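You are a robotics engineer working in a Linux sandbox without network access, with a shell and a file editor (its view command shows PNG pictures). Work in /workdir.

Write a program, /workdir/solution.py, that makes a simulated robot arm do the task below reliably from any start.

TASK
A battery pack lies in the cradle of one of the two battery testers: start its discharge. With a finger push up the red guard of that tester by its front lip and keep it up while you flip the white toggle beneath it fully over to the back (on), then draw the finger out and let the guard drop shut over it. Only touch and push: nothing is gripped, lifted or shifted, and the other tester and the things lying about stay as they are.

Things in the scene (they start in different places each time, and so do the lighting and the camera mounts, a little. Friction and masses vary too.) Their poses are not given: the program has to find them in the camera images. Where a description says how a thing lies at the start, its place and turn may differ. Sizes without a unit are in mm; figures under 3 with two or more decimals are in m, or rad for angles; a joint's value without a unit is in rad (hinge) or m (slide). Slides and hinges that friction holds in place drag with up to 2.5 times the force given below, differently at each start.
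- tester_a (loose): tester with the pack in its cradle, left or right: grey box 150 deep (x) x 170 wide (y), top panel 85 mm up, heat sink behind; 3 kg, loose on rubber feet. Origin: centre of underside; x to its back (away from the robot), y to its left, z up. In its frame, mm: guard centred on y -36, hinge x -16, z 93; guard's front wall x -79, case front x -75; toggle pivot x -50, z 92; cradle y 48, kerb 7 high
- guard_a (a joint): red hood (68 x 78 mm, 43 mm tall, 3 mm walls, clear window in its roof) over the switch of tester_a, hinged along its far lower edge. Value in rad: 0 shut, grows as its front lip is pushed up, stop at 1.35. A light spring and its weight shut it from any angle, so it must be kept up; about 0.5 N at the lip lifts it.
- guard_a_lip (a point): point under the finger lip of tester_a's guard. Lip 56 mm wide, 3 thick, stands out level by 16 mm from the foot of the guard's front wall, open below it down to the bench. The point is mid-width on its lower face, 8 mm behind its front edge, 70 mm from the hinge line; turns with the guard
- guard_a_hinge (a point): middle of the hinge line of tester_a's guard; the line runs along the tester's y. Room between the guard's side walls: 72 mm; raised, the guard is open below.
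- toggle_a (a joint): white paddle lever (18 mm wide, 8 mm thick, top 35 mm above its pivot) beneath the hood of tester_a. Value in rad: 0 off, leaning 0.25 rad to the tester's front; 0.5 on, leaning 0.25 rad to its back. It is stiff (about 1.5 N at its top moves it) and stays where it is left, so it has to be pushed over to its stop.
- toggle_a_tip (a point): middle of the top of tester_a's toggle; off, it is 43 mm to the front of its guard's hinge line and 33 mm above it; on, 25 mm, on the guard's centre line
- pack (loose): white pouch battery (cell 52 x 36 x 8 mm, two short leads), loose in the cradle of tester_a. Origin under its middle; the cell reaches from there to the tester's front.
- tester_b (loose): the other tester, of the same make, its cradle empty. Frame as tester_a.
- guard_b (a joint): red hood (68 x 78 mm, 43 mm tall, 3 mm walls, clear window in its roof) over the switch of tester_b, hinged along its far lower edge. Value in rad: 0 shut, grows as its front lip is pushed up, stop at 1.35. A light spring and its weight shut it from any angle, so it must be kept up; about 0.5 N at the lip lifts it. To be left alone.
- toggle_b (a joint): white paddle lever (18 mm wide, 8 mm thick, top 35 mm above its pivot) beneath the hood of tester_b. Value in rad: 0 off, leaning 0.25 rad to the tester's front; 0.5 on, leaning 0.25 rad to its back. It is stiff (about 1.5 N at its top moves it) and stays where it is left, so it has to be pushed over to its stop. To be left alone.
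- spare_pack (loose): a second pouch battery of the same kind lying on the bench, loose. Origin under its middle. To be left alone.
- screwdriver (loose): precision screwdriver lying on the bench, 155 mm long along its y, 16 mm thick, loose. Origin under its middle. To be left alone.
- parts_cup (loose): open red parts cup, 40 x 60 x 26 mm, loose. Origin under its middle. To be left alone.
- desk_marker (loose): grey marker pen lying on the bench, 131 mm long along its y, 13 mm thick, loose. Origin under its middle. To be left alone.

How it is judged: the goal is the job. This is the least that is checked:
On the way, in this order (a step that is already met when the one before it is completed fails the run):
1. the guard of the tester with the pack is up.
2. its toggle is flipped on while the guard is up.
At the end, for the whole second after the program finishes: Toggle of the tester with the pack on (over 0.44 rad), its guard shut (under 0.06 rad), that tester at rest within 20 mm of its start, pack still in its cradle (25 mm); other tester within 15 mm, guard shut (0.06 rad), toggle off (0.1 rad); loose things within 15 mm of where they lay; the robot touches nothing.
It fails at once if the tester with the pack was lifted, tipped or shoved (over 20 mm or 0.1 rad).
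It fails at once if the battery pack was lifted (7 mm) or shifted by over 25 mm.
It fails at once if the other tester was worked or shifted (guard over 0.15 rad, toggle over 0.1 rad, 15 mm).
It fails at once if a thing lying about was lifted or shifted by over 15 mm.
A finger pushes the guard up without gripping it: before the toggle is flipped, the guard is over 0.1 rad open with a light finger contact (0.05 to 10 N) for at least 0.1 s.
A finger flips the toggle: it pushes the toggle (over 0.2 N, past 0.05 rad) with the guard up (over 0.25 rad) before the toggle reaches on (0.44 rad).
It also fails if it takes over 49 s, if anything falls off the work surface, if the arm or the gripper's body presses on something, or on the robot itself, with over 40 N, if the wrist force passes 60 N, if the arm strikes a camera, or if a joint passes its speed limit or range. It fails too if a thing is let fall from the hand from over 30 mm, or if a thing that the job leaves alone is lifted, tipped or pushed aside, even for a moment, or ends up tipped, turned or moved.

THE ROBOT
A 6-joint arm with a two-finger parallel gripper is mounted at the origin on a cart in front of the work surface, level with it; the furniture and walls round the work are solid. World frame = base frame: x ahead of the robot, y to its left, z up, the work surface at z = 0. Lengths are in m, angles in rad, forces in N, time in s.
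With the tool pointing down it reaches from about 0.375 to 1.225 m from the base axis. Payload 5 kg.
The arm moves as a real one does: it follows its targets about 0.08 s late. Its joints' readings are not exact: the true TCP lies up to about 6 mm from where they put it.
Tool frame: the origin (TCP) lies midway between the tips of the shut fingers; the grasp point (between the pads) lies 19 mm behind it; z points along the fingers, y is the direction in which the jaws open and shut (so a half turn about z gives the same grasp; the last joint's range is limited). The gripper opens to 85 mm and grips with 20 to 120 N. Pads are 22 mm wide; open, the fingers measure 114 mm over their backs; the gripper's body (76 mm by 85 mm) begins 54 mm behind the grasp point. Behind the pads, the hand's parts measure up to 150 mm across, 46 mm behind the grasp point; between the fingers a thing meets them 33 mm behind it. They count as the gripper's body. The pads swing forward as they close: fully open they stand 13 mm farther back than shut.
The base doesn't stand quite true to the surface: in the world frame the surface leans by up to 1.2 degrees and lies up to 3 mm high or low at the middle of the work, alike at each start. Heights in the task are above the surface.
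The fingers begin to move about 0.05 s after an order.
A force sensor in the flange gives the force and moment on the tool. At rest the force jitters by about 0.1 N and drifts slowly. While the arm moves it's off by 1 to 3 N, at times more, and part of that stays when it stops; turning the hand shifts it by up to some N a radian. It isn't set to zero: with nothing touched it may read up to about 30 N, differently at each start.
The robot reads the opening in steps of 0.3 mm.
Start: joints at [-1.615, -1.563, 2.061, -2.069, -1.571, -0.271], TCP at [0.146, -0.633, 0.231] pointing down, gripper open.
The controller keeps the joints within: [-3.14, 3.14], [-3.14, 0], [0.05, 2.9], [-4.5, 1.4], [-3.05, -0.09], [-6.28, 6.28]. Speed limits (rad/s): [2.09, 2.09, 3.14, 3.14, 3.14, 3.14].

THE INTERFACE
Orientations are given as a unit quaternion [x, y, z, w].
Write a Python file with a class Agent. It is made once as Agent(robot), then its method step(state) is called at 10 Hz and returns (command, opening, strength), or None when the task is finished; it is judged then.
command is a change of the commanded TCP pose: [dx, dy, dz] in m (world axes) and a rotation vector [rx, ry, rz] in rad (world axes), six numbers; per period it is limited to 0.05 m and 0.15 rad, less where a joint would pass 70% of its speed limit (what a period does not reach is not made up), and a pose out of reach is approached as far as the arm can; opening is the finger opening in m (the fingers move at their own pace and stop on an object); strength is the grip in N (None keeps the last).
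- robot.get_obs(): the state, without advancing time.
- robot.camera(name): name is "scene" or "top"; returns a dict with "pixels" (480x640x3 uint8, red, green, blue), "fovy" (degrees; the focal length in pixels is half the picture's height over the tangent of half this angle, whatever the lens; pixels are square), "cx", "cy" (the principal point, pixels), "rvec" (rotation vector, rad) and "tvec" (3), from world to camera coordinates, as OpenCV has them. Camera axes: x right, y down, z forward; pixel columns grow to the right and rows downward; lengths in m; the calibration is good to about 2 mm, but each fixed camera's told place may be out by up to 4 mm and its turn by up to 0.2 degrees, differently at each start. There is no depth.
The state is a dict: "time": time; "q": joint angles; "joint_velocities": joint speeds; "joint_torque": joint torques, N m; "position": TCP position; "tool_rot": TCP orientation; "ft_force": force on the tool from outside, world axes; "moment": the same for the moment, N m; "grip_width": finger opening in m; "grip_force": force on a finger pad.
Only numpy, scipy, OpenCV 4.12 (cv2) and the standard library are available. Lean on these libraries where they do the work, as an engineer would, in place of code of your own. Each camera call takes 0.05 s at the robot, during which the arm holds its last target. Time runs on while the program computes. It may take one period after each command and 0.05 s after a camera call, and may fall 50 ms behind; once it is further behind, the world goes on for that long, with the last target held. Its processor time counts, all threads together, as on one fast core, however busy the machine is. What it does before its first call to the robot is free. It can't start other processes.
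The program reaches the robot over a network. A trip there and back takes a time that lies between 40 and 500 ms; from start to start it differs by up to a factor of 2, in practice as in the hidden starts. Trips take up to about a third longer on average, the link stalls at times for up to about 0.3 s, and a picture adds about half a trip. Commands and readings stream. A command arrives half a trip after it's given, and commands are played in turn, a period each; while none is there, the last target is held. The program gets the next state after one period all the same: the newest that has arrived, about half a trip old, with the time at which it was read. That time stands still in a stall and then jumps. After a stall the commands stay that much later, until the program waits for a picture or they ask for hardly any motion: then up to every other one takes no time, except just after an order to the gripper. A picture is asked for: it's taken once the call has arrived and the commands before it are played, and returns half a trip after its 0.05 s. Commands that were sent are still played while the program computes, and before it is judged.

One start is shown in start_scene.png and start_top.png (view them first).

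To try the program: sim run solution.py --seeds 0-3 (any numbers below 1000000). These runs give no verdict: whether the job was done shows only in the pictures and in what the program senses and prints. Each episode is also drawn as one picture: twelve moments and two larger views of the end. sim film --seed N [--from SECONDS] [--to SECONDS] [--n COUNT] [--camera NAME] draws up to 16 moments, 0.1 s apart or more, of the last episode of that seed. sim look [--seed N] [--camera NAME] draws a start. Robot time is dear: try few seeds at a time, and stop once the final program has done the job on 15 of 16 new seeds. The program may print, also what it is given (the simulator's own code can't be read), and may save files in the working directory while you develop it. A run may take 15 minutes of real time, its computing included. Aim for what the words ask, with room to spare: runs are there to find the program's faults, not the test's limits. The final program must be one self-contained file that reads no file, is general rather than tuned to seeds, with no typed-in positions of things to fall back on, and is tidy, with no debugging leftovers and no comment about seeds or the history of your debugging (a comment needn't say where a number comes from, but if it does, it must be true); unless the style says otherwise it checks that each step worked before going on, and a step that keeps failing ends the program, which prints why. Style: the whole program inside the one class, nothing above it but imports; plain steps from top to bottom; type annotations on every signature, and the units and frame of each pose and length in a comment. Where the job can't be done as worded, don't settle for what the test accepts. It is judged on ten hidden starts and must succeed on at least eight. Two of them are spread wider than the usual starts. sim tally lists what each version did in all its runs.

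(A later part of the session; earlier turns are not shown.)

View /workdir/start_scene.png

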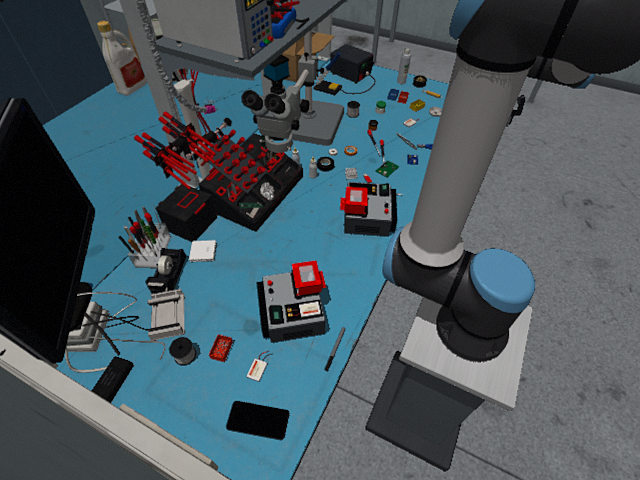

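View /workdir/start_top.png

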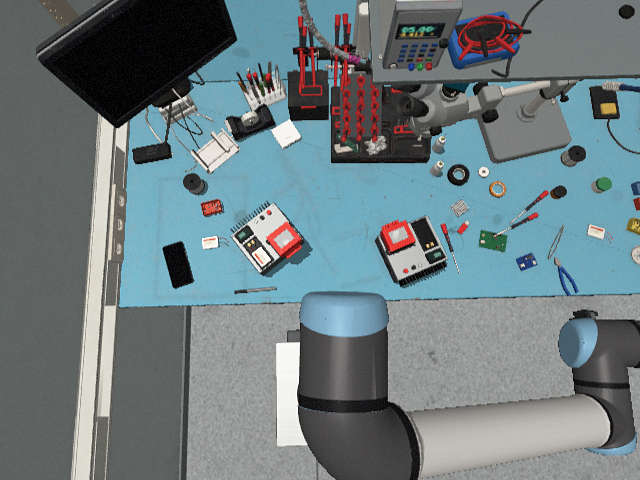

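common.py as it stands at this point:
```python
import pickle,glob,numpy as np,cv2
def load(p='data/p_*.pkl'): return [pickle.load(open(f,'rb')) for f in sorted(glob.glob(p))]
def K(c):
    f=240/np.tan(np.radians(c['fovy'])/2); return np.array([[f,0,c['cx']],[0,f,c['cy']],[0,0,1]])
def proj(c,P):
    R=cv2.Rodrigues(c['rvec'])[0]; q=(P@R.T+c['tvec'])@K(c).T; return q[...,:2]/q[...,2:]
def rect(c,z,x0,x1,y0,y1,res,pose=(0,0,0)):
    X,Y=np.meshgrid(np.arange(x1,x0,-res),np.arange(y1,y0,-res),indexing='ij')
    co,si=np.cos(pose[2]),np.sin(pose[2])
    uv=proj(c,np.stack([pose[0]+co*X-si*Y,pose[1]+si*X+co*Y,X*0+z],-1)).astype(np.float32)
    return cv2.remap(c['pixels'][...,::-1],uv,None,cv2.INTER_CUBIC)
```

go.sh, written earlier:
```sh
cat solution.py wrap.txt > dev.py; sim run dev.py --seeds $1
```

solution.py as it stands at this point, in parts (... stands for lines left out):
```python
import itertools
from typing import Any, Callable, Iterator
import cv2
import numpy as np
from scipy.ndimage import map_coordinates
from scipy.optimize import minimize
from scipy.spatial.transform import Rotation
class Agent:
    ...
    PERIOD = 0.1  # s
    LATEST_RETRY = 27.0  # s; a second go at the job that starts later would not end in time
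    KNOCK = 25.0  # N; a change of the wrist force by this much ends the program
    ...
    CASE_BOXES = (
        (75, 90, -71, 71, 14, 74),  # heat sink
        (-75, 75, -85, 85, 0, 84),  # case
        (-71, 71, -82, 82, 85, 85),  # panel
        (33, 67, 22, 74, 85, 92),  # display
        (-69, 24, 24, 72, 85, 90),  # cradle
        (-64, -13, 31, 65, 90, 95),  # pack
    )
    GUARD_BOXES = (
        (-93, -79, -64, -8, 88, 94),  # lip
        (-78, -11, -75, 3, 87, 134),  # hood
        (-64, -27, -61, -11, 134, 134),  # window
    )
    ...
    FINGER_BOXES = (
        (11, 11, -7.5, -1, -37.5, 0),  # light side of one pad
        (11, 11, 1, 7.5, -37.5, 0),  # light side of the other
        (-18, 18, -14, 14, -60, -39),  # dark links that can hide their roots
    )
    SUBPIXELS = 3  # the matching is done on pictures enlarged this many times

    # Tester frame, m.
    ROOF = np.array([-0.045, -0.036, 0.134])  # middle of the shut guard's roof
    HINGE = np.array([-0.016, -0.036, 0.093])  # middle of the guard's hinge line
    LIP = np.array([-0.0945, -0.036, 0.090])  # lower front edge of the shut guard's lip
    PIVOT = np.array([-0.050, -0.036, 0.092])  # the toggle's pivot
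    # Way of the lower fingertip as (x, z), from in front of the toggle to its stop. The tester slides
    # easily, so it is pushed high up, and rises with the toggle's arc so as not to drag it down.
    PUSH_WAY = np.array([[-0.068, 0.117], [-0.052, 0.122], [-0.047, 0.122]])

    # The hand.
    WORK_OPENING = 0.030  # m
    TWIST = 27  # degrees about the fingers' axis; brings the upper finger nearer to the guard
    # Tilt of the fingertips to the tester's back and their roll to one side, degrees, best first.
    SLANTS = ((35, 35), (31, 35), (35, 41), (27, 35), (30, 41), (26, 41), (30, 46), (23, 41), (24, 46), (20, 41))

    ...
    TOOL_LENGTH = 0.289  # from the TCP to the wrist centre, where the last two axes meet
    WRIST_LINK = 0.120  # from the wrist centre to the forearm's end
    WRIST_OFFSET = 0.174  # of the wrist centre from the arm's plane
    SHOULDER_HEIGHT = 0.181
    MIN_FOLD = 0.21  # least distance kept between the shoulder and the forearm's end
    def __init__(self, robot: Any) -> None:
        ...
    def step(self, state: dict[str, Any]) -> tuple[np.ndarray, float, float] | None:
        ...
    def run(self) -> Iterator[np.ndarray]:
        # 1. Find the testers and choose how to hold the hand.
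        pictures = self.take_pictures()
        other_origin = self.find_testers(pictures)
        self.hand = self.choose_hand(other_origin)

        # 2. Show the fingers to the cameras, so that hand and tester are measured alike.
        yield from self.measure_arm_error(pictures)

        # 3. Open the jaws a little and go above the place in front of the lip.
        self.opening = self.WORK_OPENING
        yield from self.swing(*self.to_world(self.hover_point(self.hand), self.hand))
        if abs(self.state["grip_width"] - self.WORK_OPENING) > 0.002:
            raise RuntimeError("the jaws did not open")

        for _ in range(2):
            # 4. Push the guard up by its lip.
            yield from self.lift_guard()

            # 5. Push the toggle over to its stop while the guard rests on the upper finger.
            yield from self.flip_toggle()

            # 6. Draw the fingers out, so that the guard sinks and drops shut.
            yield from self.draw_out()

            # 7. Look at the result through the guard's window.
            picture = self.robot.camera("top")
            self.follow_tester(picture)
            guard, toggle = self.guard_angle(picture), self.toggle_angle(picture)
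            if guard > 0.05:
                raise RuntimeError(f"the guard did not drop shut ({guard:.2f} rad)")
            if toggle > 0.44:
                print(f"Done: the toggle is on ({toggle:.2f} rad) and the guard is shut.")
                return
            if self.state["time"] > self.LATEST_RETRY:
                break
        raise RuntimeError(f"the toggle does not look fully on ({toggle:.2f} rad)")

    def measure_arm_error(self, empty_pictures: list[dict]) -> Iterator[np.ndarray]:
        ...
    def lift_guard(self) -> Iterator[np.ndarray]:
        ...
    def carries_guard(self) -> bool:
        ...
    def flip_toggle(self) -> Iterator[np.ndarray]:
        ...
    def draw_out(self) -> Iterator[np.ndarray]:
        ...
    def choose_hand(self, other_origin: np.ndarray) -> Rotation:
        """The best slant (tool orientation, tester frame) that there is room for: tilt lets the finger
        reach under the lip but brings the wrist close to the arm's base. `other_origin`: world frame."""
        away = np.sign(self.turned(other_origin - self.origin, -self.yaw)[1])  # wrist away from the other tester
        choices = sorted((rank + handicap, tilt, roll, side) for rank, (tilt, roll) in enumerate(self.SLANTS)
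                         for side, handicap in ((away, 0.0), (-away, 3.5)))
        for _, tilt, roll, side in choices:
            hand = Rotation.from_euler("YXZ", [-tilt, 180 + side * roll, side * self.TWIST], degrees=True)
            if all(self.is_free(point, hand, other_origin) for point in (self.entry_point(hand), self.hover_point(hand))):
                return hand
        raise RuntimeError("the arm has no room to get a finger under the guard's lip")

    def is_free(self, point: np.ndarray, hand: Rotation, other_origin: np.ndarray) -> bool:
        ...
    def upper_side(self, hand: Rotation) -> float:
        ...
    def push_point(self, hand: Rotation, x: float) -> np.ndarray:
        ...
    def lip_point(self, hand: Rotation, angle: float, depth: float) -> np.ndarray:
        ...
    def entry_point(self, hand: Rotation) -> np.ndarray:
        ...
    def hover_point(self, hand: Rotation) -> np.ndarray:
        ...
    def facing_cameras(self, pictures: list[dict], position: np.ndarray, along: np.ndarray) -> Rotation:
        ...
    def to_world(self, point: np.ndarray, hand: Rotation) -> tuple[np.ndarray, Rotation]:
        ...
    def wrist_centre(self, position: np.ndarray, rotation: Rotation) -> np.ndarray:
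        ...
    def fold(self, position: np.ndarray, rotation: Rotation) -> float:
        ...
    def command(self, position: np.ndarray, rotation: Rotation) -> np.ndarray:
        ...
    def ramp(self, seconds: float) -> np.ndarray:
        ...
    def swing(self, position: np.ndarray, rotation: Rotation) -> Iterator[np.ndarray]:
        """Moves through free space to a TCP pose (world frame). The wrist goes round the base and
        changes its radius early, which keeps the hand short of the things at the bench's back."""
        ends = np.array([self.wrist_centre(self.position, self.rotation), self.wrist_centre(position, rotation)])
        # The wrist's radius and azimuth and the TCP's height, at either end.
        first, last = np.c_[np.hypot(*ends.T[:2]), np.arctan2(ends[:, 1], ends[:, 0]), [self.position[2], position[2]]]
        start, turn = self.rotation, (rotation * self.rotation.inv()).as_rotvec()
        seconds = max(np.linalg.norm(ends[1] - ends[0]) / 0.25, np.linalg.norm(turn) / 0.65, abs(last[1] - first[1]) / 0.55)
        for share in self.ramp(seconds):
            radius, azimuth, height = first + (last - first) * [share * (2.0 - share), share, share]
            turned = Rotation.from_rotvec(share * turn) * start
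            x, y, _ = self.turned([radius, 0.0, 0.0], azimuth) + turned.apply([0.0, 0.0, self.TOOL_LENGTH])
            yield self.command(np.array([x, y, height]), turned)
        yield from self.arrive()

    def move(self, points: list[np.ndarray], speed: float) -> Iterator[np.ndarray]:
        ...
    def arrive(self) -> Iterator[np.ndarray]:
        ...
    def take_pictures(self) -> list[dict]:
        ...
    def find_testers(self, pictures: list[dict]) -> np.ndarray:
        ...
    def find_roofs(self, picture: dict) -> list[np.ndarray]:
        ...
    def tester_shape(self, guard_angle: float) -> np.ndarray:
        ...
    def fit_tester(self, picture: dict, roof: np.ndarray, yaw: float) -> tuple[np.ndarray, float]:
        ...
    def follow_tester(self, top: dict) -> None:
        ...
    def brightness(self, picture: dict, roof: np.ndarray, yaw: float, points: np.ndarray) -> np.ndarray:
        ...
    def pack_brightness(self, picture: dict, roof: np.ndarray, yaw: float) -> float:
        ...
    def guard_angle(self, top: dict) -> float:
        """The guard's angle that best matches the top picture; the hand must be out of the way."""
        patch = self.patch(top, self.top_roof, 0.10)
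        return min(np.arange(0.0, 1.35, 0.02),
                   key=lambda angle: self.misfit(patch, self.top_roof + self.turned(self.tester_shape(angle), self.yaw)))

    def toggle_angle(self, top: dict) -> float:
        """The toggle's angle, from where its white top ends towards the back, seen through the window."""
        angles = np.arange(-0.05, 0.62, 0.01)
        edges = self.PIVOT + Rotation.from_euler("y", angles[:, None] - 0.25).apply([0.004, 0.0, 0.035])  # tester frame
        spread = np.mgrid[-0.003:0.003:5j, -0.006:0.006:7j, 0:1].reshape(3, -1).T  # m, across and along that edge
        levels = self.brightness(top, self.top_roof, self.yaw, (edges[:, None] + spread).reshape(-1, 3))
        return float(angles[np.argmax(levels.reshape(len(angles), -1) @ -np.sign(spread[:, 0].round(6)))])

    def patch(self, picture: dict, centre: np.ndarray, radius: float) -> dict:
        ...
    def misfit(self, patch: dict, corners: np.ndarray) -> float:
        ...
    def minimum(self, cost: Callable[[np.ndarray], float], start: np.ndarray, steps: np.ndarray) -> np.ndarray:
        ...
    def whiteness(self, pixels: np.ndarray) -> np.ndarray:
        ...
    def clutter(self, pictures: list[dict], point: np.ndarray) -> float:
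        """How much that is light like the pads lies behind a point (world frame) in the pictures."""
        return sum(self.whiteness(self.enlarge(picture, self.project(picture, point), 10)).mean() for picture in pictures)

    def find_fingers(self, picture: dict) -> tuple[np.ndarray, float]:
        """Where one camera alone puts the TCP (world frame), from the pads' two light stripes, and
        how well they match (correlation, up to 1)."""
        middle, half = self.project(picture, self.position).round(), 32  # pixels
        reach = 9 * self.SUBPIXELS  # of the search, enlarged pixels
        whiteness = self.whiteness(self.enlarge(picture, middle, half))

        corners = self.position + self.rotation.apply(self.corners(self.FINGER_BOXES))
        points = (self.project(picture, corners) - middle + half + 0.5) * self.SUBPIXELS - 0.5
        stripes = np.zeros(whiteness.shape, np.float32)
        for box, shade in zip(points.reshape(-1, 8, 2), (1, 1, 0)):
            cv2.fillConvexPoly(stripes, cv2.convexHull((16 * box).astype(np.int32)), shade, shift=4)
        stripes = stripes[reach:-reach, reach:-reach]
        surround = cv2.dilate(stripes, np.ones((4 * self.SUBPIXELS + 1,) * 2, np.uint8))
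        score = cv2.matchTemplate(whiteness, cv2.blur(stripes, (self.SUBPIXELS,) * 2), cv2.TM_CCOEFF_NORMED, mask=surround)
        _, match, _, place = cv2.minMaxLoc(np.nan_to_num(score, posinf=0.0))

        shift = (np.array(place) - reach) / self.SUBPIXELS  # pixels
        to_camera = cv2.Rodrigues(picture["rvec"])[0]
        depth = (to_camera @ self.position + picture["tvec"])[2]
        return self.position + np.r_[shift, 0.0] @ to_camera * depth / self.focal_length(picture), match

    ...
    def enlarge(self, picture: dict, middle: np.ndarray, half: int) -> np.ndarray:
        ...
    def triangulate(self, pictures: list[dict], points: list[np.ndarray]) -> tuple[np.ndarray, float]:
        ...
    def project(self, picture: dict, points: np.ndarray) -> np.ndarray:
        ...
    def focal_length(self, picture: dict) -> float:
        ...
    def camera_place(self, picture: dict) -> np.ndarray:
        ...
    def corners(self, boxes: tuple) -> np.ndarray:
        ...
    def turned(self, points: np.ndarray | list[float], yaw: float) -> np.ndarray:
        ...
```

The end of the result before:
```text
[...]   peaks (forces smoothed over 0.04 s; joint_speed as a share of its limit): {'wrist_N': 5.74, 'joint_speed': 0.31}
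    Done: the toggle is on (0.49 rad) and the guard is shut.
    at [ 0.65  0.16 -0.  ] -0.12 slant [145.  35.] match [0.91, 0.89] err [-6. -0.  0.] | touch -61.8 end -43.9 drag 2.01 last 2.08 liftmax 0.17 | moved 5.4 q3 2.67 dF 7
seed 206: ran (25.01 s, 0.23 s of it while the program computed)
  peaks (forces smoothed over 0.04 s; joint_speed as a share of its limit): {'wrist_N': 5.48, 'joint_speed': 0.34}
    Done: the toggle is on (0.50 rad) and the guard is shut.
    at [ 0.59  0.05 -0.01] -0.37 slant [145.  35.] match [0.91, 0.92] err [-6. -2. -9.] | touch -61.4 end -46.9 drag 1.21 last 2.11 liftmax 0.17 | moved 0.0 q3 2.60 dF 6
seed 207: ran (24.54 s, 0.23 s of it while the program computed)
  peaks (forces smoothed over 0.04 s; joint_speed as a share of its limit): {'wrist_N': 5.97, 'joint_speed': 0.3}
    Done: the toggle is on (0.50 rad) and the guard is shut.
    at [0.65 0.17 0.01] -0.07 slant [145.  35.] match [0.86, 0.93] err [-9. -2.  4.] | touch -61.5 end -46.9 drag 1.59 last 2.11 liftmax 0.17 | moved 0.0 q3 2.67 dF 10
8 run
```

```bash
cd /workdir; cat > fz.py <<'E'
from common import *
import sys
from scipy.spatial.transform import Rotation as Rot
for r in load('data/s_*')[-int(sys.argv[1]):]:
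    H=Rot.from_euler('z',-r['yaw']);hd=Rot.from_quat(r['hand']);cor=hd.apply([.011,-np.sign(hd.apply([0,1,0])[2])*.015,0])
    L=[l for l in r['log'] if l['phase']=='flip_toggle'];X=np.array([H.apply(l['position']+r['err']-r['origin'])+cor for l in L])*1e3;F=H.apply([l['ft_force'] for l in L]);g=np.array([l['grip_force'] for l in L]);F-=F[(g<.3)&(X[:,0]>-66)].mean(0)
    xs=np.arange(-60,-43,1.5);m=np.r_[True,np.diff(X[:,0])>0]
    print(r['origin'].round(2),round(r['yaw'],2))
    for n,v in (('pad',g),('fx',-F[:,0]),('fy',F[:,1]),('fz',F[:,2])): print('  ',n.ljust(3),*['%5.2f'%np.interp(x,X[m,0],v[m],right=np.nan) for x in xs])
E
python3 fz.py 8
```

```text
[ 0.58  0.17 -0.01] 0.22
   pad  2.22  2.21  2.17  2.11  2.01  1.93  1.96  1.98  1.99   nan   nan   nan
   fx   4.72  4.51  4.77  4.23  3.92  3.81  4.39  4.21  4.94   nan   nan   nan
   fy  -0.16 -0.12 -0.47 -0.33 -0.53 -0.77 -0.81 -0.55 -0.55   nan   nan   nan
   fz   0.85  0.73 -0.20 -0.68 -2.23 -3.15 -3.31 -2.90 -2.61   nan   nan   nan
[ 0.66  0.14 -0.  ] -0.51
   pad  1.47  1.45  1.40  1.34  1.28  1.26  1.26  1.26   nan   nan   nan   nan
   fx   2.58  2.48  2.34  2.46  2.29  2.40  2.59  2.65   nan   nan   nan   nan
   fy   0.39  0.45  0.62  1.01  0.86  0.88  0.81  0.65   nan   nan   nan   nan
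   fz   0.30  0.41  0.21 -1.11 -1.39 -2.08 -1.43 -1.57   nan   nan   nan   nan
[0.65 0.22 0.01] -0.39
   pad  2.10  2.09  2.06  2.01  1.94  1.86  1.87  1.88  1.90  1.90   nan   nan
   fx   3.85  4.23  3.52  3.48  3.50  3.43  3.32  3.26  3.86  3.88   nan   nan
   fy   0.51  0.59  0.86  0.80  0.86  0.86  1.20  1.29  1.05  0.56   nan   nan
   fz   0.33  0.42  0.10 -0.62 -1.50 -2.63 -2.33 -2.18 -2.53 -2.48   nan   nan
[0.57 0.19 0.  ] -0.09
   pad  2.50  2.48  2.42  2.35  2.24  2.15  2.17  2.22  2.22  2.20  2.20   nan
   fx   4.45  4.56  4.80  4.47  4.07  4.25  4.49  4.68  4.61  5.15  4.80   nan
   fy   0.62  0.98  1.24  1.30  0.93  0.68  1.29  1.29 -0.08 -0.50 -0.32   nan
   fz   0.75  0.74  0.18 -0.71 -2.58 -3.72 -3.56 -3.68 -3.13 -2.95 -3.00   nan
[ 0.6   0.25 -0.01] -0.28
   pad  1.52  1.49  1.41  1.34  1.33  1.32  1.32   nan   nan   nan   nan   nan
   fx   2.85  2.43  2.37  2.54  2.26  2.28  1.97   nan   nan   nan   nan   nan
   fy   0.60  0.37  0.69  0.64  0.43  0.06 -0.16   nan   nan   nan   nan   nan
   fz   0.39  0.29 -0.93 -1.96 -2.05 -1.66 -2.05   nan   nan   nan   nan   nan
[ 0.65  0.16 -0.  ] -0.12
   pad  2.13  2.11  2.06  1.99  1.89  1.83  1.84  1.86  2.00  2.03  2.06   nan
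   fx   3.72  4.16  4.06  3.92  4.00  3.94  3.75  4.41  4.34  4.23  4.15   nan
   fy   0.26  0.23  0.22 -0.04  0.24  0.21  0.06 -0.15 -0.29 -0.72 -0.51   nan
   fz   0.67  1.17  0.69 -0.89 -2.20 -2.95 -2.71 -2.41 -2.63 -2.42 -2.05   nan
[ 0.59  0.05 -0.01] -0.37
   pad  1.37  1.36  1.32  1.27  1.20  1.19  1.19  1.20  1.23   nan   nan   nan
   fx   2.61  2.34  2.39  2.46  2.07  2.34  2.40  2.64  2.61   nan   nan   nan
   fy  -0.23 -0.15  0.27  0.22  0.22 -0.08 -0.25 -0.22  0.15   nan   nan   nan
   fz   0.33  0.63 -0.06 -0.62 -1.79 -1.70 -1.48 -1.55 -1.07   nan   nan   nan
[0.65 0.17 0.01] -0.07
   pad  1.79  1.78  1.74  1.69  1.60  1.56  1.55  1.57  1.60   nan   nan   nan
   fx   3.24  3.06  3.33  3.12  2.91  3.14  2.93  3.10  3.62   nan   nan   nan
   fy   0.79  0.37  0.63  0.65  0.00  0.15  0.10 -0.04  0.06   nan   nan   nan
   fz   0.39  0.38  0.38 -0.19 -1.80 -2.36 -2.18 -2.18 -1.96   nan   nan   nan
```

```bash
cd /workdir; python3 - <<'E'
s=open('solution.py').read()
s=s.replace("[[-0.068, 0.117], [-0.052, 0.122], [-0.047, 0.122]]","[[-0.068, 0.1165], [-0.0565, 0.1227], [-0.047, 0.1220]]")
a=s.index("    # Way of the lower fingertip");b=s.index("    PUSH_WAY =")
s=s[:a]+'''    # Way of the lower fingertip as (x, z), from in front of the toggle to its stop. The tester slides
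    # easily, so the toggle is pushed near its top. The finger rises while the toggle leans towards it
    # and then sinks: so its friction helps the toggle over, and at the end holds the tester down.
'''+s[b:]
open('solution.py','w').write(s)
E
for s in 201 205 101 10; do sh go.sh $s | grep -v -e drawn -e printed -e ' run$'; done; python3 fz.py 4
```

```text
seed 201: ran (24.13 s, 0.29 s of it while the program computed)
  peaks (forces smoothed over 0.04 s; joint_speed as a share of its limit): {'wrist_N': 8.17, 'joint_speed': 0.34}
    Done: the toggle is on (0.51 rad) and the guard is shut.
    at [0.57 0.19 0.  ] -0.09 slant [145.  35.] match [0.92, 0.91] err [-6. -0. -1.] | touch -62.2 end -47.6 drag 2.47 last 3.54 liftmax 0.17 | moved 0.2 q3 2.59 dF 8
seed 205: ran (23.68 s, 0.23 s of it while the program computed)
  peaks (forces smoothed over 0.04 s; joint_speed as a share of its limit): {'wrist_N': 7.62, 'joint_speed': 0.31}
    Done: the toggle is on (0.49 rad) and the guard is shut.
    at [ 0.65  0.16 -0.  ] -0.12 slant [145.  35.] match [0.91, 0.89] err [-6. -0.  0.] | touch -61.9 end -48.4 drag 2.11 last 3.12 liftmax 0.17 | moved 0.5 q3 2.67 dF 9
seed 101: ran (26.36 s, 0.23 s of it while the program computed)
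  peaks (forces smoothed over 0.04 s; joint_speed as a share of its limit): {'wrist_N': 9.4, 'joint_speed': 0.27}
    Done: the toggle is on (0.52 rad) and the guard is shut.
    at [ 0.55 -0.24  0.  ] -0.12 slant [145. -35.] match [0.91, 0.96] err [-0.  0. -6.] | touch -60.1 end -45.6 drag 2.62 last 3.57 liftmax 0.20 | moved 0.1 q3 2.59 dF 10
seed 10: ran (24.23 s, 0.23 s of it while the program computed)
  peaks (forces smoothed over 0.04 s; joint_speed as a share of its limit): {'wrist_N': 7.69, 'joint_speed': 0.33}
    Done: the toggle is on (0.50 rad) and the guard is shut.
    at [ 0.69  0.18 -0.  ] -0.21 slant [145.  35.] match [0.89, 0.9] err [-5.  0. -4.] | touch -62.1 end -47.5 drag 2.45 last 3.27 liftmax 0.17 | moved 0.2 q3 2.65 dF 8
[0.57 0.19 0.  ] -0.09
   pad  2.11  2.04  2.02  2.15  2.28  2.38  2.45  2.50  2.55   nan   nan   nan
   fx   2.91  3.02  3.74  4.09  4.06  4.32  4.22  4.14  4.13   nan   nan   nan
   fy   0.43  0.46  0.48  0.53  0.17 -0.08  0.34  0.76  0.20   nan   nan   nan
   fz  -3.63 -4.02 -3.82 -2.17 -0.77  0.37  1.13  1.82  2.05   nan   nan   nan
[ 0.65  0.16 -0.  ] -0.12
   pad  1.78  1.72  1.73  1.84  1.97  2.06  2.11  2.13   nan   nan   nan   nan
   fx   2.31  2.93  3.19  3.58  3.98  4.04  3.75  4.00   nan   nan   nan   nan
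   fy  -0.01 -0.28 -0.34 -0.55 -0.20 -0.01 -0.31 -0.51   nan   nan   nan   nan
   fz  -3.09 -3.02 -2.66 -1.83 -0.20  0.93  1.77  2.41   nan   nan   nan   nan
[ 0.55 -0.24  0.  ] -0.12
   pad  1.17  1.96  1.91  2.04  2.26  2.48  2.59  2.60  2.65  2.69   nan   nan
   fx   1.44  2.95  3.00  3.59  4.35  4.43  4.41  3.91  4.18  4.10   nan   nan
   fy  -0.44 -0.86 -0.65 -0.44 -0.21  0.24  0.25  0.41  0.10  0.36   nan   nan
   fz  -0.86 -3.30 -3.66 -1.42  1.07  3.96  5.06  5.02  5.43  5.06   nan   nan
[ 0.69  0.18 -0.  ] -0.21
   pad  2.17  2.08  2.05  2.17  2.29  2.37  2.43  2.48  2.52   nan   nan   nan
   fx   3.88  3.51  3.92  3.64  4.40  4.39  4.41  4.56  4.53   nan   nan   nan
   fy   0.64  0.61  0.31  0.44  0.18  0.09 -0.10 -0.08 -0.57   nan   nan   nan
   fz  -3.07 -4.01 -4.39 -2.75 -1.00  0.09  1.22  1.62  1.65   nan   nan   nan
```

```bash
cd /workdir; python3 - <<'E'
s=open('solution.py').read()
s=s.replace("[-0.047, 0.1220]]","[-0.047, 0.1217]]")
s=s.replace("""        self.hand = self.choose_hand(other_origin)
""","""        first_origin = self.origin  # world frame
        self.hand = self.choose_hand(other_origin)
""")
s=s.replace("""                print(f"Done: the toggle is on ({toggle:.2f} rad) and the guard is shut.")
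""","""                moved = 1000.0 * np.linalg.norm(self.origin - first_origin)  # mm
                print(f"Done: toggle on ({toggle:.2f} rad), guard shut ({guard:.2f} rad), tester moved {moved:.1f} mm.")
""")
s=s.replace("""            if all(self.is_free(point, hand, other_origin) for point in (self.entry_point(hand), self.hover_point(hand))):
""","""            points = (self.entry_point(hand), self.hover_point(hand))
            if all(self.is_free(point, hand, other_origin) for point in points):
""")
s=s.replace("""        seconds = max(np.linalg.norm(ends[1] - ends[0]) / 0.25, np.linalg.norm(turn) / 0.65, abs(last[1] - first[1]) / 0.55)
""","""        seconds = max(np.linalg.norm(ends[1] - ends[0]) / 0.25,  # mean speeds in m/s and rad/s
                      np.linalg.norm(turn) / 0.65, abs(last[1] - first[1]) / 0.55)
""")
s=s.replace("""        return min(np.arange(0.0, 1.35, 0.02),
                   key=lambda angle: self.misfit(patch, self.top_roof + self.turned(self.tester_shape(angle), self.yaw)))
""","""        angles = np.arange(0.0, 1.35, 0.02)
        shapes = (self.top_roof + self.turned(self.tester_shape(angle), self.yaw) for angle in angles)
        return float(angles[np.argmin([self.misfit(patch, shape) for shape in shapes])])
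""")
s=s.replace("""        edges = self.PIVOT + Rotation.from_euler("y", angles[:, None] - 0.25).apply([0.004, 0.0, 0.035])  # tester frame
""","""        leans = Rotation.from_euler("y", angles[:, None] - 0.25)
        edges = self.PIVOT + leans.apply([0.004, 0.0, 0.035])  # tester frame, middle of the top's back edge
""")
s=s.replace("""        return sum(self.whiteness(self.enlarge(picture, self.project(picture, point), 10)).mean() for picture in pictures)
""","""        squares = (self.enlarge(picture, self.project(picture, point), 10) for picture in pictures)
        return sum(self.whiteness(square).mean() for square in squares)
""")
s=s.replace("""        score = cv2.matchTemplate(whiteness, cv2.blur(stripes, (self.SUBPIXELS,) * 2), cv2.TM_CCOEFF_NORMED, mask=surround)
""","""        stripes = cv2.blur(stripes, (self.SUBPIXELS, self.SUBPIXELS))
        score = cv2.matchTemplate(whiteness, stripes, cv2.TM_CCOEFF_NORMED, mask=surround)
""")
open('solution.py','w').write(s)
E
awk 'length>120{print FNR": "length}' solution.py
python3 - <<'E'
from common import *
T=[]
for r in load('data/s_*')[-16:]:
    a,b=[r['pics'][i][1]['pixels'][150:320,140:500].astype(np.float32) for i in (0,-1)]
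    d=cv2.blur(np.abs(a-b).max(2),(2,2))>35;o=(b[...,::-1]*.6).astype(np.uint8);o[d]=o[d]//2+np.uint8([0,127,127]);T.append(cv2.resize(o,None,fx=1.3,fy=1.3))
cv2.imwrite('z.png',cv2.vconcat([cv2.hconcat(T[i:i+4]) for i in range(0,16,4)]))
E
sim run solution.py --seeds 300-307 | grep -v -e printed
```

View /workdir/z.png

```text
148: 121
seed 300: ran (27.85 s, 0.23 s of it while the program computed)
  peaks (forces smoothed over 0.04 s; joint_speed as a share of its limit): {'wrist_N': 8.48, 'joint_speed': 0.21}
    Done: toggle on (0.48 rad), guard shut (0.00 rad), tester moved 0.5 mm.
seed 301: ran (25.66 s, 0.23 s of it while the program computed)
  peaks (forces smoothed over 0.04 s; joint_speed as a share of its limit): {'wrist_N': 9.68, 'joint_speed': 0.29}
    Done: toggle on (0.51 rad), guard shut (0.00 rad), tester moved 0.1 mm.
seed 302: ran (25.57 s, 0.23 s of it while the program computed)
  peaks (forces smoothed over 0.04 s; joint_speed as a share of its limit): {'wrist_N': 9.47, 'joint_speed': 0.28}
    Done: toggle on (0.52 rad), guard shut (0.00 rad), tester moved 0.4 mm.
seed 303: ran (26.26 s, 0.23 s of it while the program computed)
  peaks (forces smoothed over 0.04 s; joint_speed as a share of its limit): {'wrist_N': 7.22, 'joint_speed': 0.28}
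    Done: toggle on (0.51 rad), guard shut (0.00 rad), tester moved 0.6 mm.
seed 304: ran (25.83 s, 0.23 s of it while the program computed)
  peaks (forces smoothed over 0.04 s; joint_speed as a share of its limit): {'wrist_N': 5.63, 'joint_speed': 0.33}
    Done: toggle on (0.52 rad), guard shut (0.02 rad), tester moved 0.1 mm.
seed 305: ran (26.02 s, 0.22 s of it while the program computed)
  peaks (forces smoothed over 0.04 s; joint_speed as a share of its limit): {'wrist_N': 9.83, 'joint_speed': 0.27}
    Done: toggle on (0.50 rad), guard shut (0.00 rad), tester moved 0.5 mm.
seed 306: ran (25.41 s, 0.23 s of it while the program computed)
  peaks (forces smoothed over 0.04 s; joint_speed as a share of its limit): {'wrist_N': 10.41, 'joint_speed': 0.25}
    Done: toggle on (0.52 rad), guard shut (0.00 rad), tester moved 0.5 mm.
seed 307: ran (23.53 s, 0.24 s of it while the program computed)
  peaks (forces smoothed over 0.04 s; joint_speed as a share of its limit): {'wrist_N': 7.99, 'joint_speed': 0.34}
    Done: toggle on (0.50 rad), guard shut (0.00 rad), tester moved 0.2 mm.
seed 300 drawn, picture: /workdir/pics/film_78_300.png
seed 301 drawn, picture: /workdir/pics/film_78_301.png
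seed 302 drawn, picture: /workdir/pics/film_78_302.png
seed 303 drawn, picture: /workdir/pics/film_78_303.png
seed 304 drawn, picture: /workdir/pics/film_78_304.png
seed 305 drawn, picture: /workdir/pics/film_78_305.png
seed 306 drawn, picture: /workdir/pics/film_78_306.png
seed 307 drawn, picture: /workdir/pics/film_78_307.png
8 run
```

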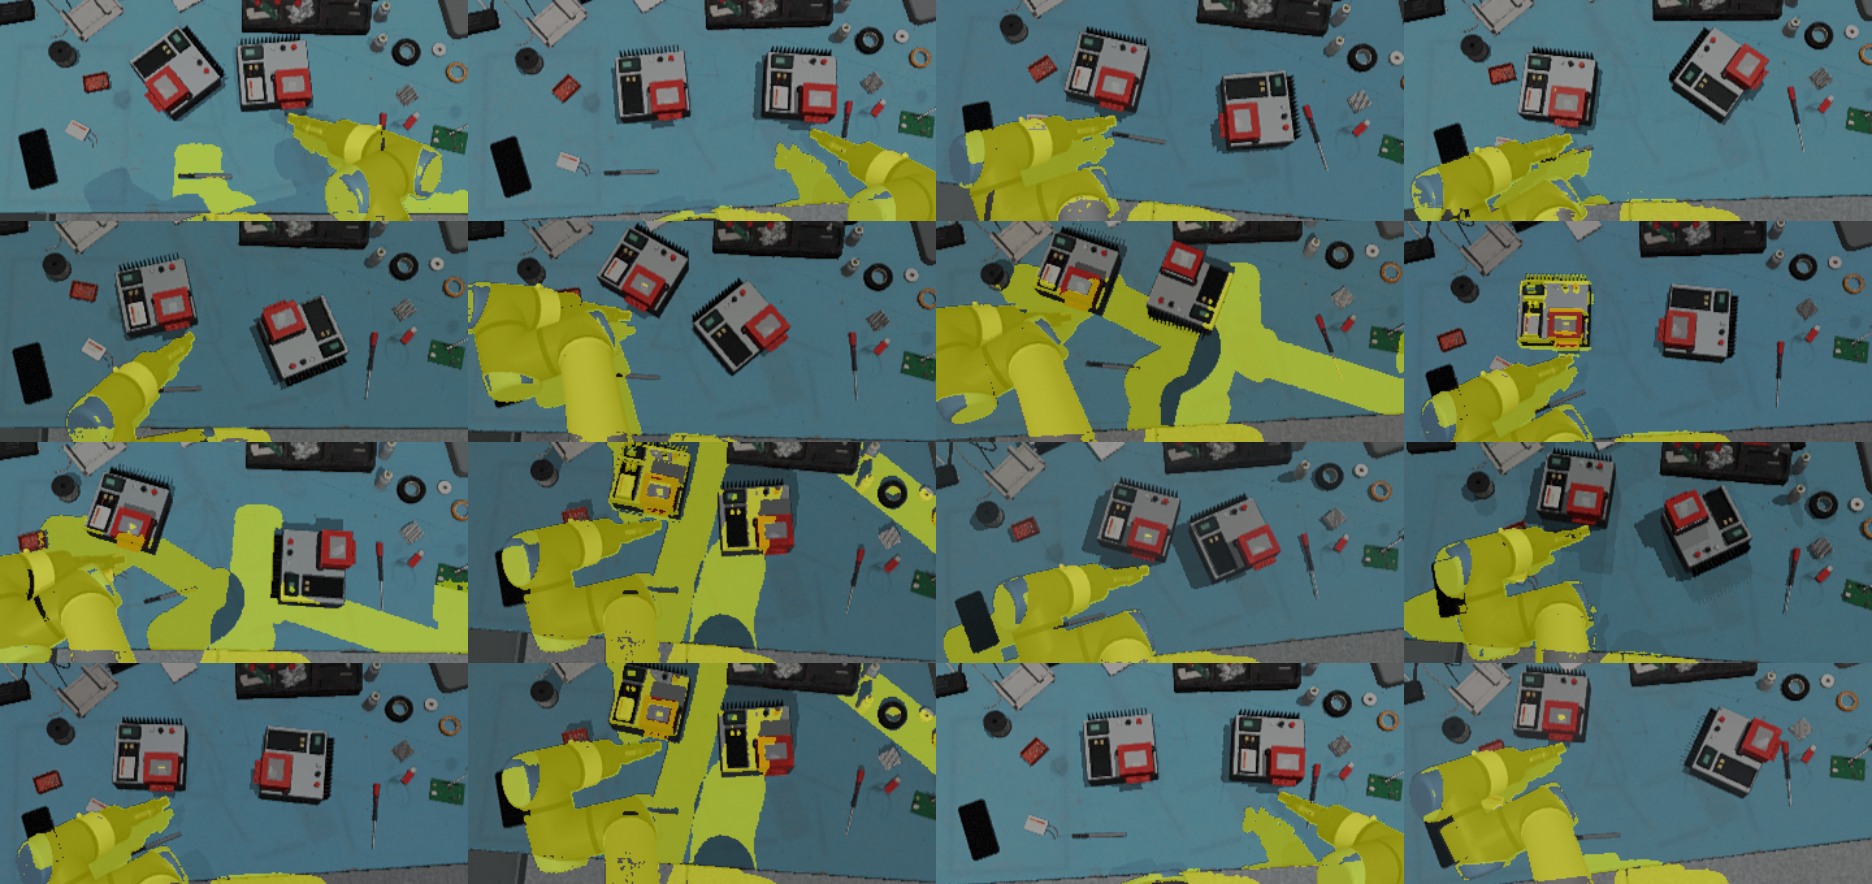

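```bash
cd /workdir; sim run solution.py --seeds 308-315 | grep -v -e printed -e drawn; python3 - <<'E'
from common import *
d=load()[0];T=[]
for n in ('top','scene'):
    im=cv2.resize(d[n]['pixels'][...,::-1],None,fx=1.5,fy=1.5)
    for y,col in ((.66,(0,255,255)),(.70,(255,0,255))):
      for z in (0,.2,.4,.6):
        p=(proj(d[n],np.array([[x,y,z] for x in np.arange(.3,.8,.02)]))*1.5).astype(np.int32);cv2.polylines(im,[p],False,col);cv2.putText(im,str(z),tuple(p[8].tolist()),0,.4,col)
    T.append(im)
cv2.imwrite('z.png',cv2.hconcat(T))
from scipy.spatial.transform import Rotation as Rot
print(sorted((round(max((l['position']-Rot.from_quat(l['tool_rot']).apply([0,0,.36]))[1] for l in r['log'])+.04,2),r['origin'].round(2).tolist(),round(r['yaw'],2)) for r in load('data/s_*'))[-3:])
E
```

View /workdir/z.png

View /workdir/pics/film_78_306.png

```text
seed 308: ran (26.35 s, 0.21 s of it while the program computed)
  peaks (forces smoothed over 0.04 s; joint_speed as a share of its limit): {'wrist_N': 7.53, 'joint_speed': 0.24}
    Done: toggle on (0.48 rad), guard shut (0.00 rad), tester moved 0.4 mm.
seed 309: ran (23.02 s, 0.24 s of it while the program computed)
  peaks (forces smoothed over 0.04 s; joint_speed as a share of its limit): {'wrist_N': 4.89, 'joint_speed': 0.27}
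    Done: toggle on (0.48 rad), guard shut (0.00 rad), tester moved 0.3 mm.
seed 310: ran (23.7 s, 0.26 s of it while the program computed)
  peaks (forces smoothed over 0.04 s; joint_speed as a share of its limit): {'wrist_N': 7.06, 'joint_speed': 0.34}
    Done: toggle on (0.51 rad), guard shut (0.02 rad), tester moved 0.4 mm.
seed 311: ran (24.41 s, 0.24 s of it while the program computed)
  peaks (forces smoothed over 0.04 s; joint_speed as a share of its limit): {'wrist_N': 7.07, 'joint_speed': 0.5}
    Done: toggle on (0.47 rad), guard shut (0.00 rad), tester moved 0.1 mm.
seed 312: ran (24.18 s, 0.24 s of it while the program computed)
  peaks (forces smoothed over 0.04 s; joint_speed as a share of its limit): {'wrist_N': 10.54, 'joint_speed': 0.45}
    Done: toggle on (0.51 rad), guard shut (0.00 rad), tester moved 0.3 mm.
seed 313: ran (23.46 s, 0.24 s of it while the program computed)
  peaks (forces smoothed over 0.04 s; joint_speed as a share of its limit): {'wrist_N': 6.76, 'joint_speed': 0.33}
    Done: toggle on (0.52 rad), guard shut (0.00 rad), tester moved 0.1 mm.
seed 314: ran (26.12 s, 0.21 s of it while the program computed)
  peaks (forces smoothed over 0.04 s; joint_speed as a share of its limit): {'wrist_N': 7.52, 'joint_speed': 0.31}
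    Done: toggle on (0.54 rad), guard shut (0.00 rad), tester moved 0.0 mm.
seed 315: ran (23.83 s, 0.23 s of it while the program computed)
  peaks (forces smoothed over 0.04 s; joint_speed as a share of its limit): {'wrist_N': 6.73, 'joint_speed': 0.34}
    Done: toggle on (0.49 rad), guard shut (0.00 rad), tester moved 0.2 mm.
8 run
[(np.float64(0.51), [0.48, 0.21, -0.01], np.float64(-0.35)), (np.float64(0.52), [0.65, 0.22, 0.01], np.float64(-0.39)), (np.float64(0.53), [0.6, 0.25, -0.01], np.float64(-0.28))]
```

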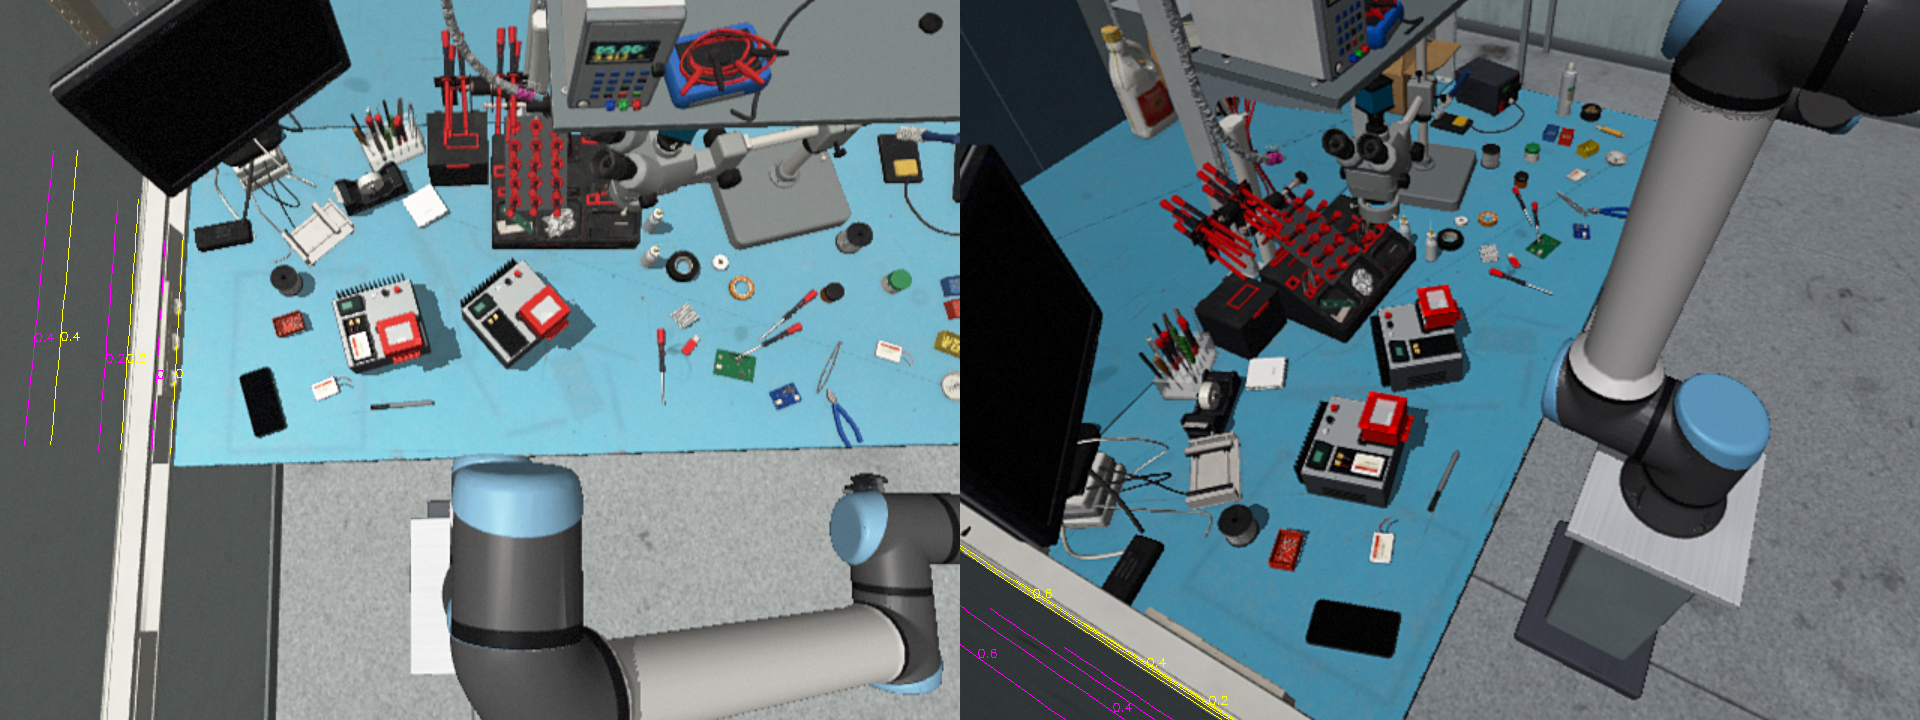

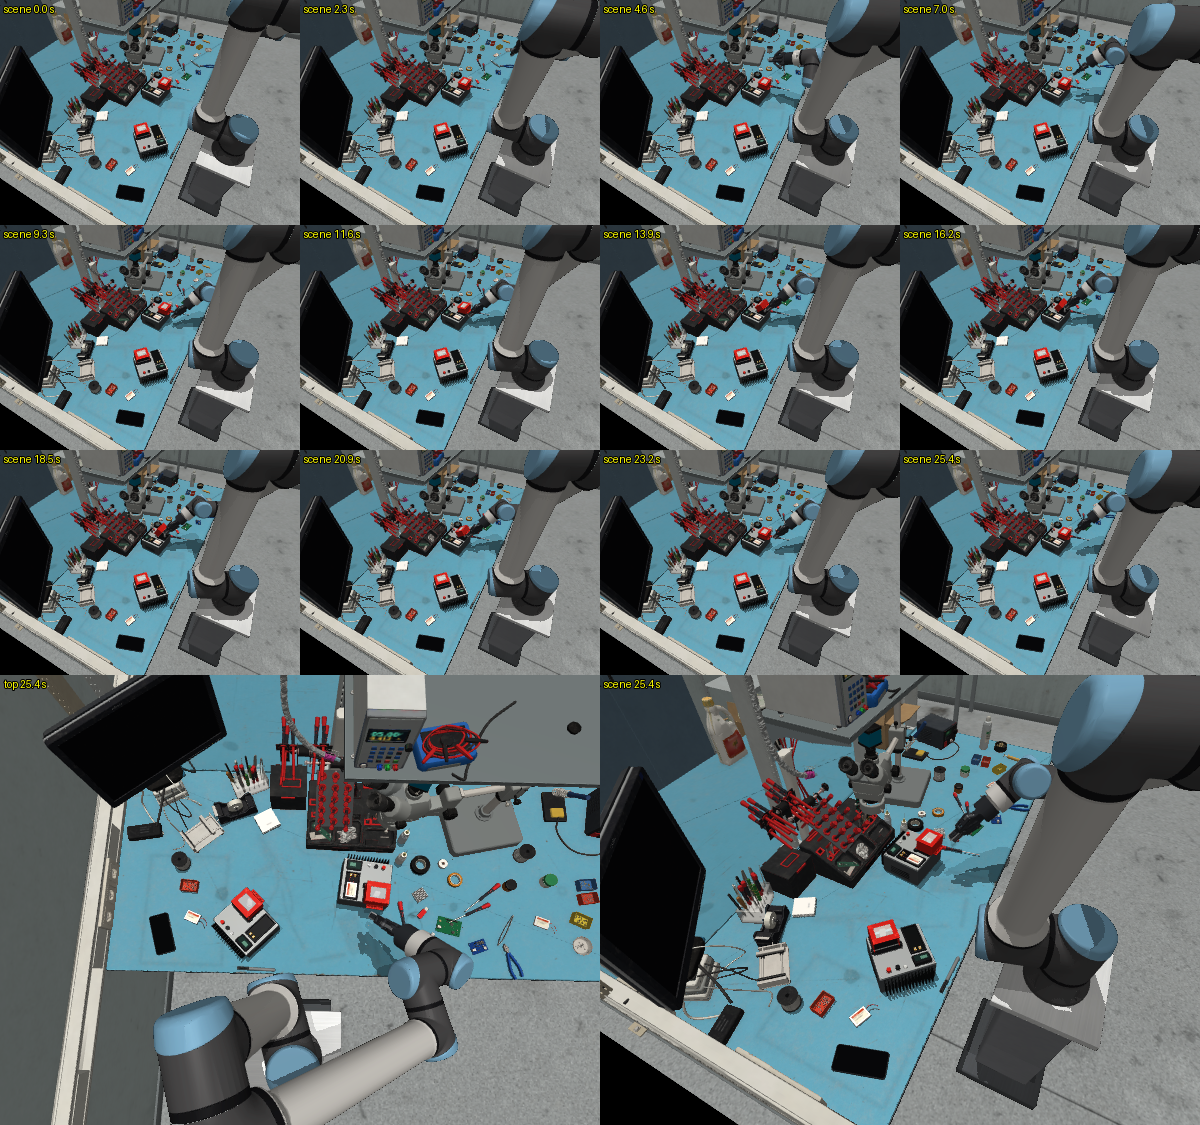

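```bash
cd /workdir; sim tally | tail -20; grep -n -i -E "seed|debug|open\(|pickle|self\.(sc|report|tilts)" solution.py; sed -n 78,150p solution.py; mkdir -p scratch; mv common.py cov.py dev*.py e1.py e2.py fv.py fz.py geo*.py *.pkl go.sh lay.py kin.py off.py poses.txt probe.py pv.py show.py tg.py tm.py v?.py vis.py wrap.txt z*.png data scratch/; ls
```

```text
version 1, probe.py: 8 runs, on seeds 0-7; peak wrist force 0 N, highest fall 0 mm, largest shift of a thing to be left alone 0 mm
version 2, e1.py: 1 runs, on seeds 0; peak wrist force 1 N, highest fall 0 mm, largest shift of a thing to be left alone 0 mm
version 3, probe.py: 32 runs, on seeds 8-39; peak wrist force 0 N, highest fall 0 mm, largest shift of a thing to be left alone 0 mm
version 4, dev.py: 1 runs, on seeds 1; peak wrist force 0 N, highest fall 0 mm, largest shift of a thing to be left alone 0 mm
version 5, dev.py: 1 runs, on seeds 1; peak wrist force 12 N, highest fall 0 mm, largest shift of a thing to be left alone 0 mm
version 6, dev.py: 4 runs, on seeds 8-11; peak wrist force 17 N, highest fall 0 mm, largest shift of a thing to be left alone 40 mm
version 7, e2.py: 1 runs, on seeds 8; peak wrist force 13 N, highest fall 0 mm, largest shift of a thing to be left alone 1 mm
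version 8, dev.py: 4 runs, on seeds 8-11; peak wrist force 7 N, highest fall 0 mm, largest shift of a thing to be left alone 0 mm
version 9, dev.py: 6 runs, on seeds 100-105; peak wrist force 9 N, highest fall 0 mm, largest shift of a thing to be left alone 0 mm
version 10, dev.py: 8 runs, on seeds 200-207; peak wrist force 8 N, highest fall 0 mm, largest shift of a thing to be left alone 5 mm
version 11, dev.py: 4 runs, on seeds 10,101,201,205; peak wrist force 9 N, highest fall 0 mm, largest shift of a thing to be left alone 0 mm
version 12, solution.py as it stands: 16 runs, on seeds 300-315; peak wrist force 10 N, highest fall 0 mm, largest shift of a thing to be left alone 0 mm
        self.state: dict[str, Any] = robot.get_obs()
        self.free_force = np.array(self.state["ft_force"])  # N, world axes, with nothing touched
        self.position = np.array(self.state["position"])  # commanded TCP pose, world frame
        self.rotation = Rotation.from_quat(self.state["tool_rot"])
        self.opening = 0.0  # commanded, m
        self.origin = np.zeros(3)  # pose of the tester with the pack, world frame
        self.yaw = 0.0
        self.top_roof = np.zeros(3)  # its guard's roof as the top camera alone puts it, world frame
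        self.arm_error = np.zeros(3)  # TCP as the cameras see it less TCP as read, world frame
        self.hand = Rotation.identity()  # tool orientation for the work, tester frame
        self.commands = self.run()

    def step(self, state: dict[str, Any]) -> tuple[np.ndarray, float, float] | None:
        self.state = state
        try:
            if np.linalg.norm(state["ft_force"] - self.free_force) > self.KNOCK:
                raise RuntimeError("the hand ran into something")
            command = next(self.commands, None)
        except RuntimeError as failure:
            print(f"Stopped: {failure}.")
            return None
        return None if command is None else (command, self.opening, 20.0)

    # ---------------------------------------------------------------- the job

    def run(self) -> Iterator[np.ndarray]:
        # 1. Find the testers and choose how to hold the hand.
        pictures = self.take_pictures()
        other_origin = self.find_testers(pictures)
        first_origin = self.origin  # world frame
        self.hand = self.choose_hand(other_origin)

        # 2. Show the fingers to the cameras, so that hand and tester are measured alike.
        yield from self.measure_arm_error(pictures)

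        # 3. Open the jaws a little and go above the place in front of the lip.
        self.opening = self.WORK_OPENING
        yield from self.swing(*self.to_world(self.hover_point(self.hand), self.hand))
        if abs(self.state["grip_width"] - self.WORK_OPENING) > 0.002:
            raise RuntimeError("the jaws did not open")

        for _ in range(2):
            # 4. Push the guard up by its lip.
            yield from self.lift_guard()

            # 5. Push the toggle over to its stop while the guard rests on the upper finger.
            yield from self.flip_toggle()

            # 6. Draw the fingers out, so that the guard sinks and drops shut.
            yield from self.draw_out()

            # 7. Look at the result through the guard's window.
            picture = self.robot.camera("top")
            self.follow_tester(picture)
            guard, toggle = self.guard_angle(picture), self.toggle_angle(picture)
            if guard > 0.05:
                raise RuntimeError(f"the guard did not drop shut ({guard:.2f} rad)")
            if toggle > 0.44:
                moved = 1000.0 * np.linalg.norm(self.origin - first_origin)  # mm
                print(f"Done: toggle on ({toggle:.2f} rad), guard shut ({guard:.2f} rad), tester moved {moved:.1f} mm.")
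                return
            if self.state["time"] > self.LATEST_RETRY:
                break
        raise RuntimeError(f"the toggle does not look fully on ({toggle:.2f} rad)")

    def measure_arm_error(self, empty_pictures: list[dict]) -> Iterator[np.ndarray]:
        """Holds the shut fingers nearly level above the work, before a plain background, and finds them
        in both pictures. The wrist stays near where it will work, as the error depends on the posture."""
        along = np.array([np.sin(1.2), 0.0, -np.cos(1.2)])  # world frame, the way the fingers point
        wrist = self.wrist_centre(*self.to_world(self.lip_point(self.hand, 0.0, 0.0), self.hand))
        near = np.array([np.clip(wrist[0], 0.22, 0.27), np.clip(wrist[1], -0.33, 0.27), 0.40]) + self.TOOL_LENGTH * along
        shifts = itertools.product((-0.03, 0.0, 0.03), (-0.06, -0.03, 0.0, 0.03, 0.06), (0.0, 0.06))
        places = [near + shift for shift in shifts]  # TCP, world frame
pics
scratch
solution.py
start_scene.png
start_top.png
```

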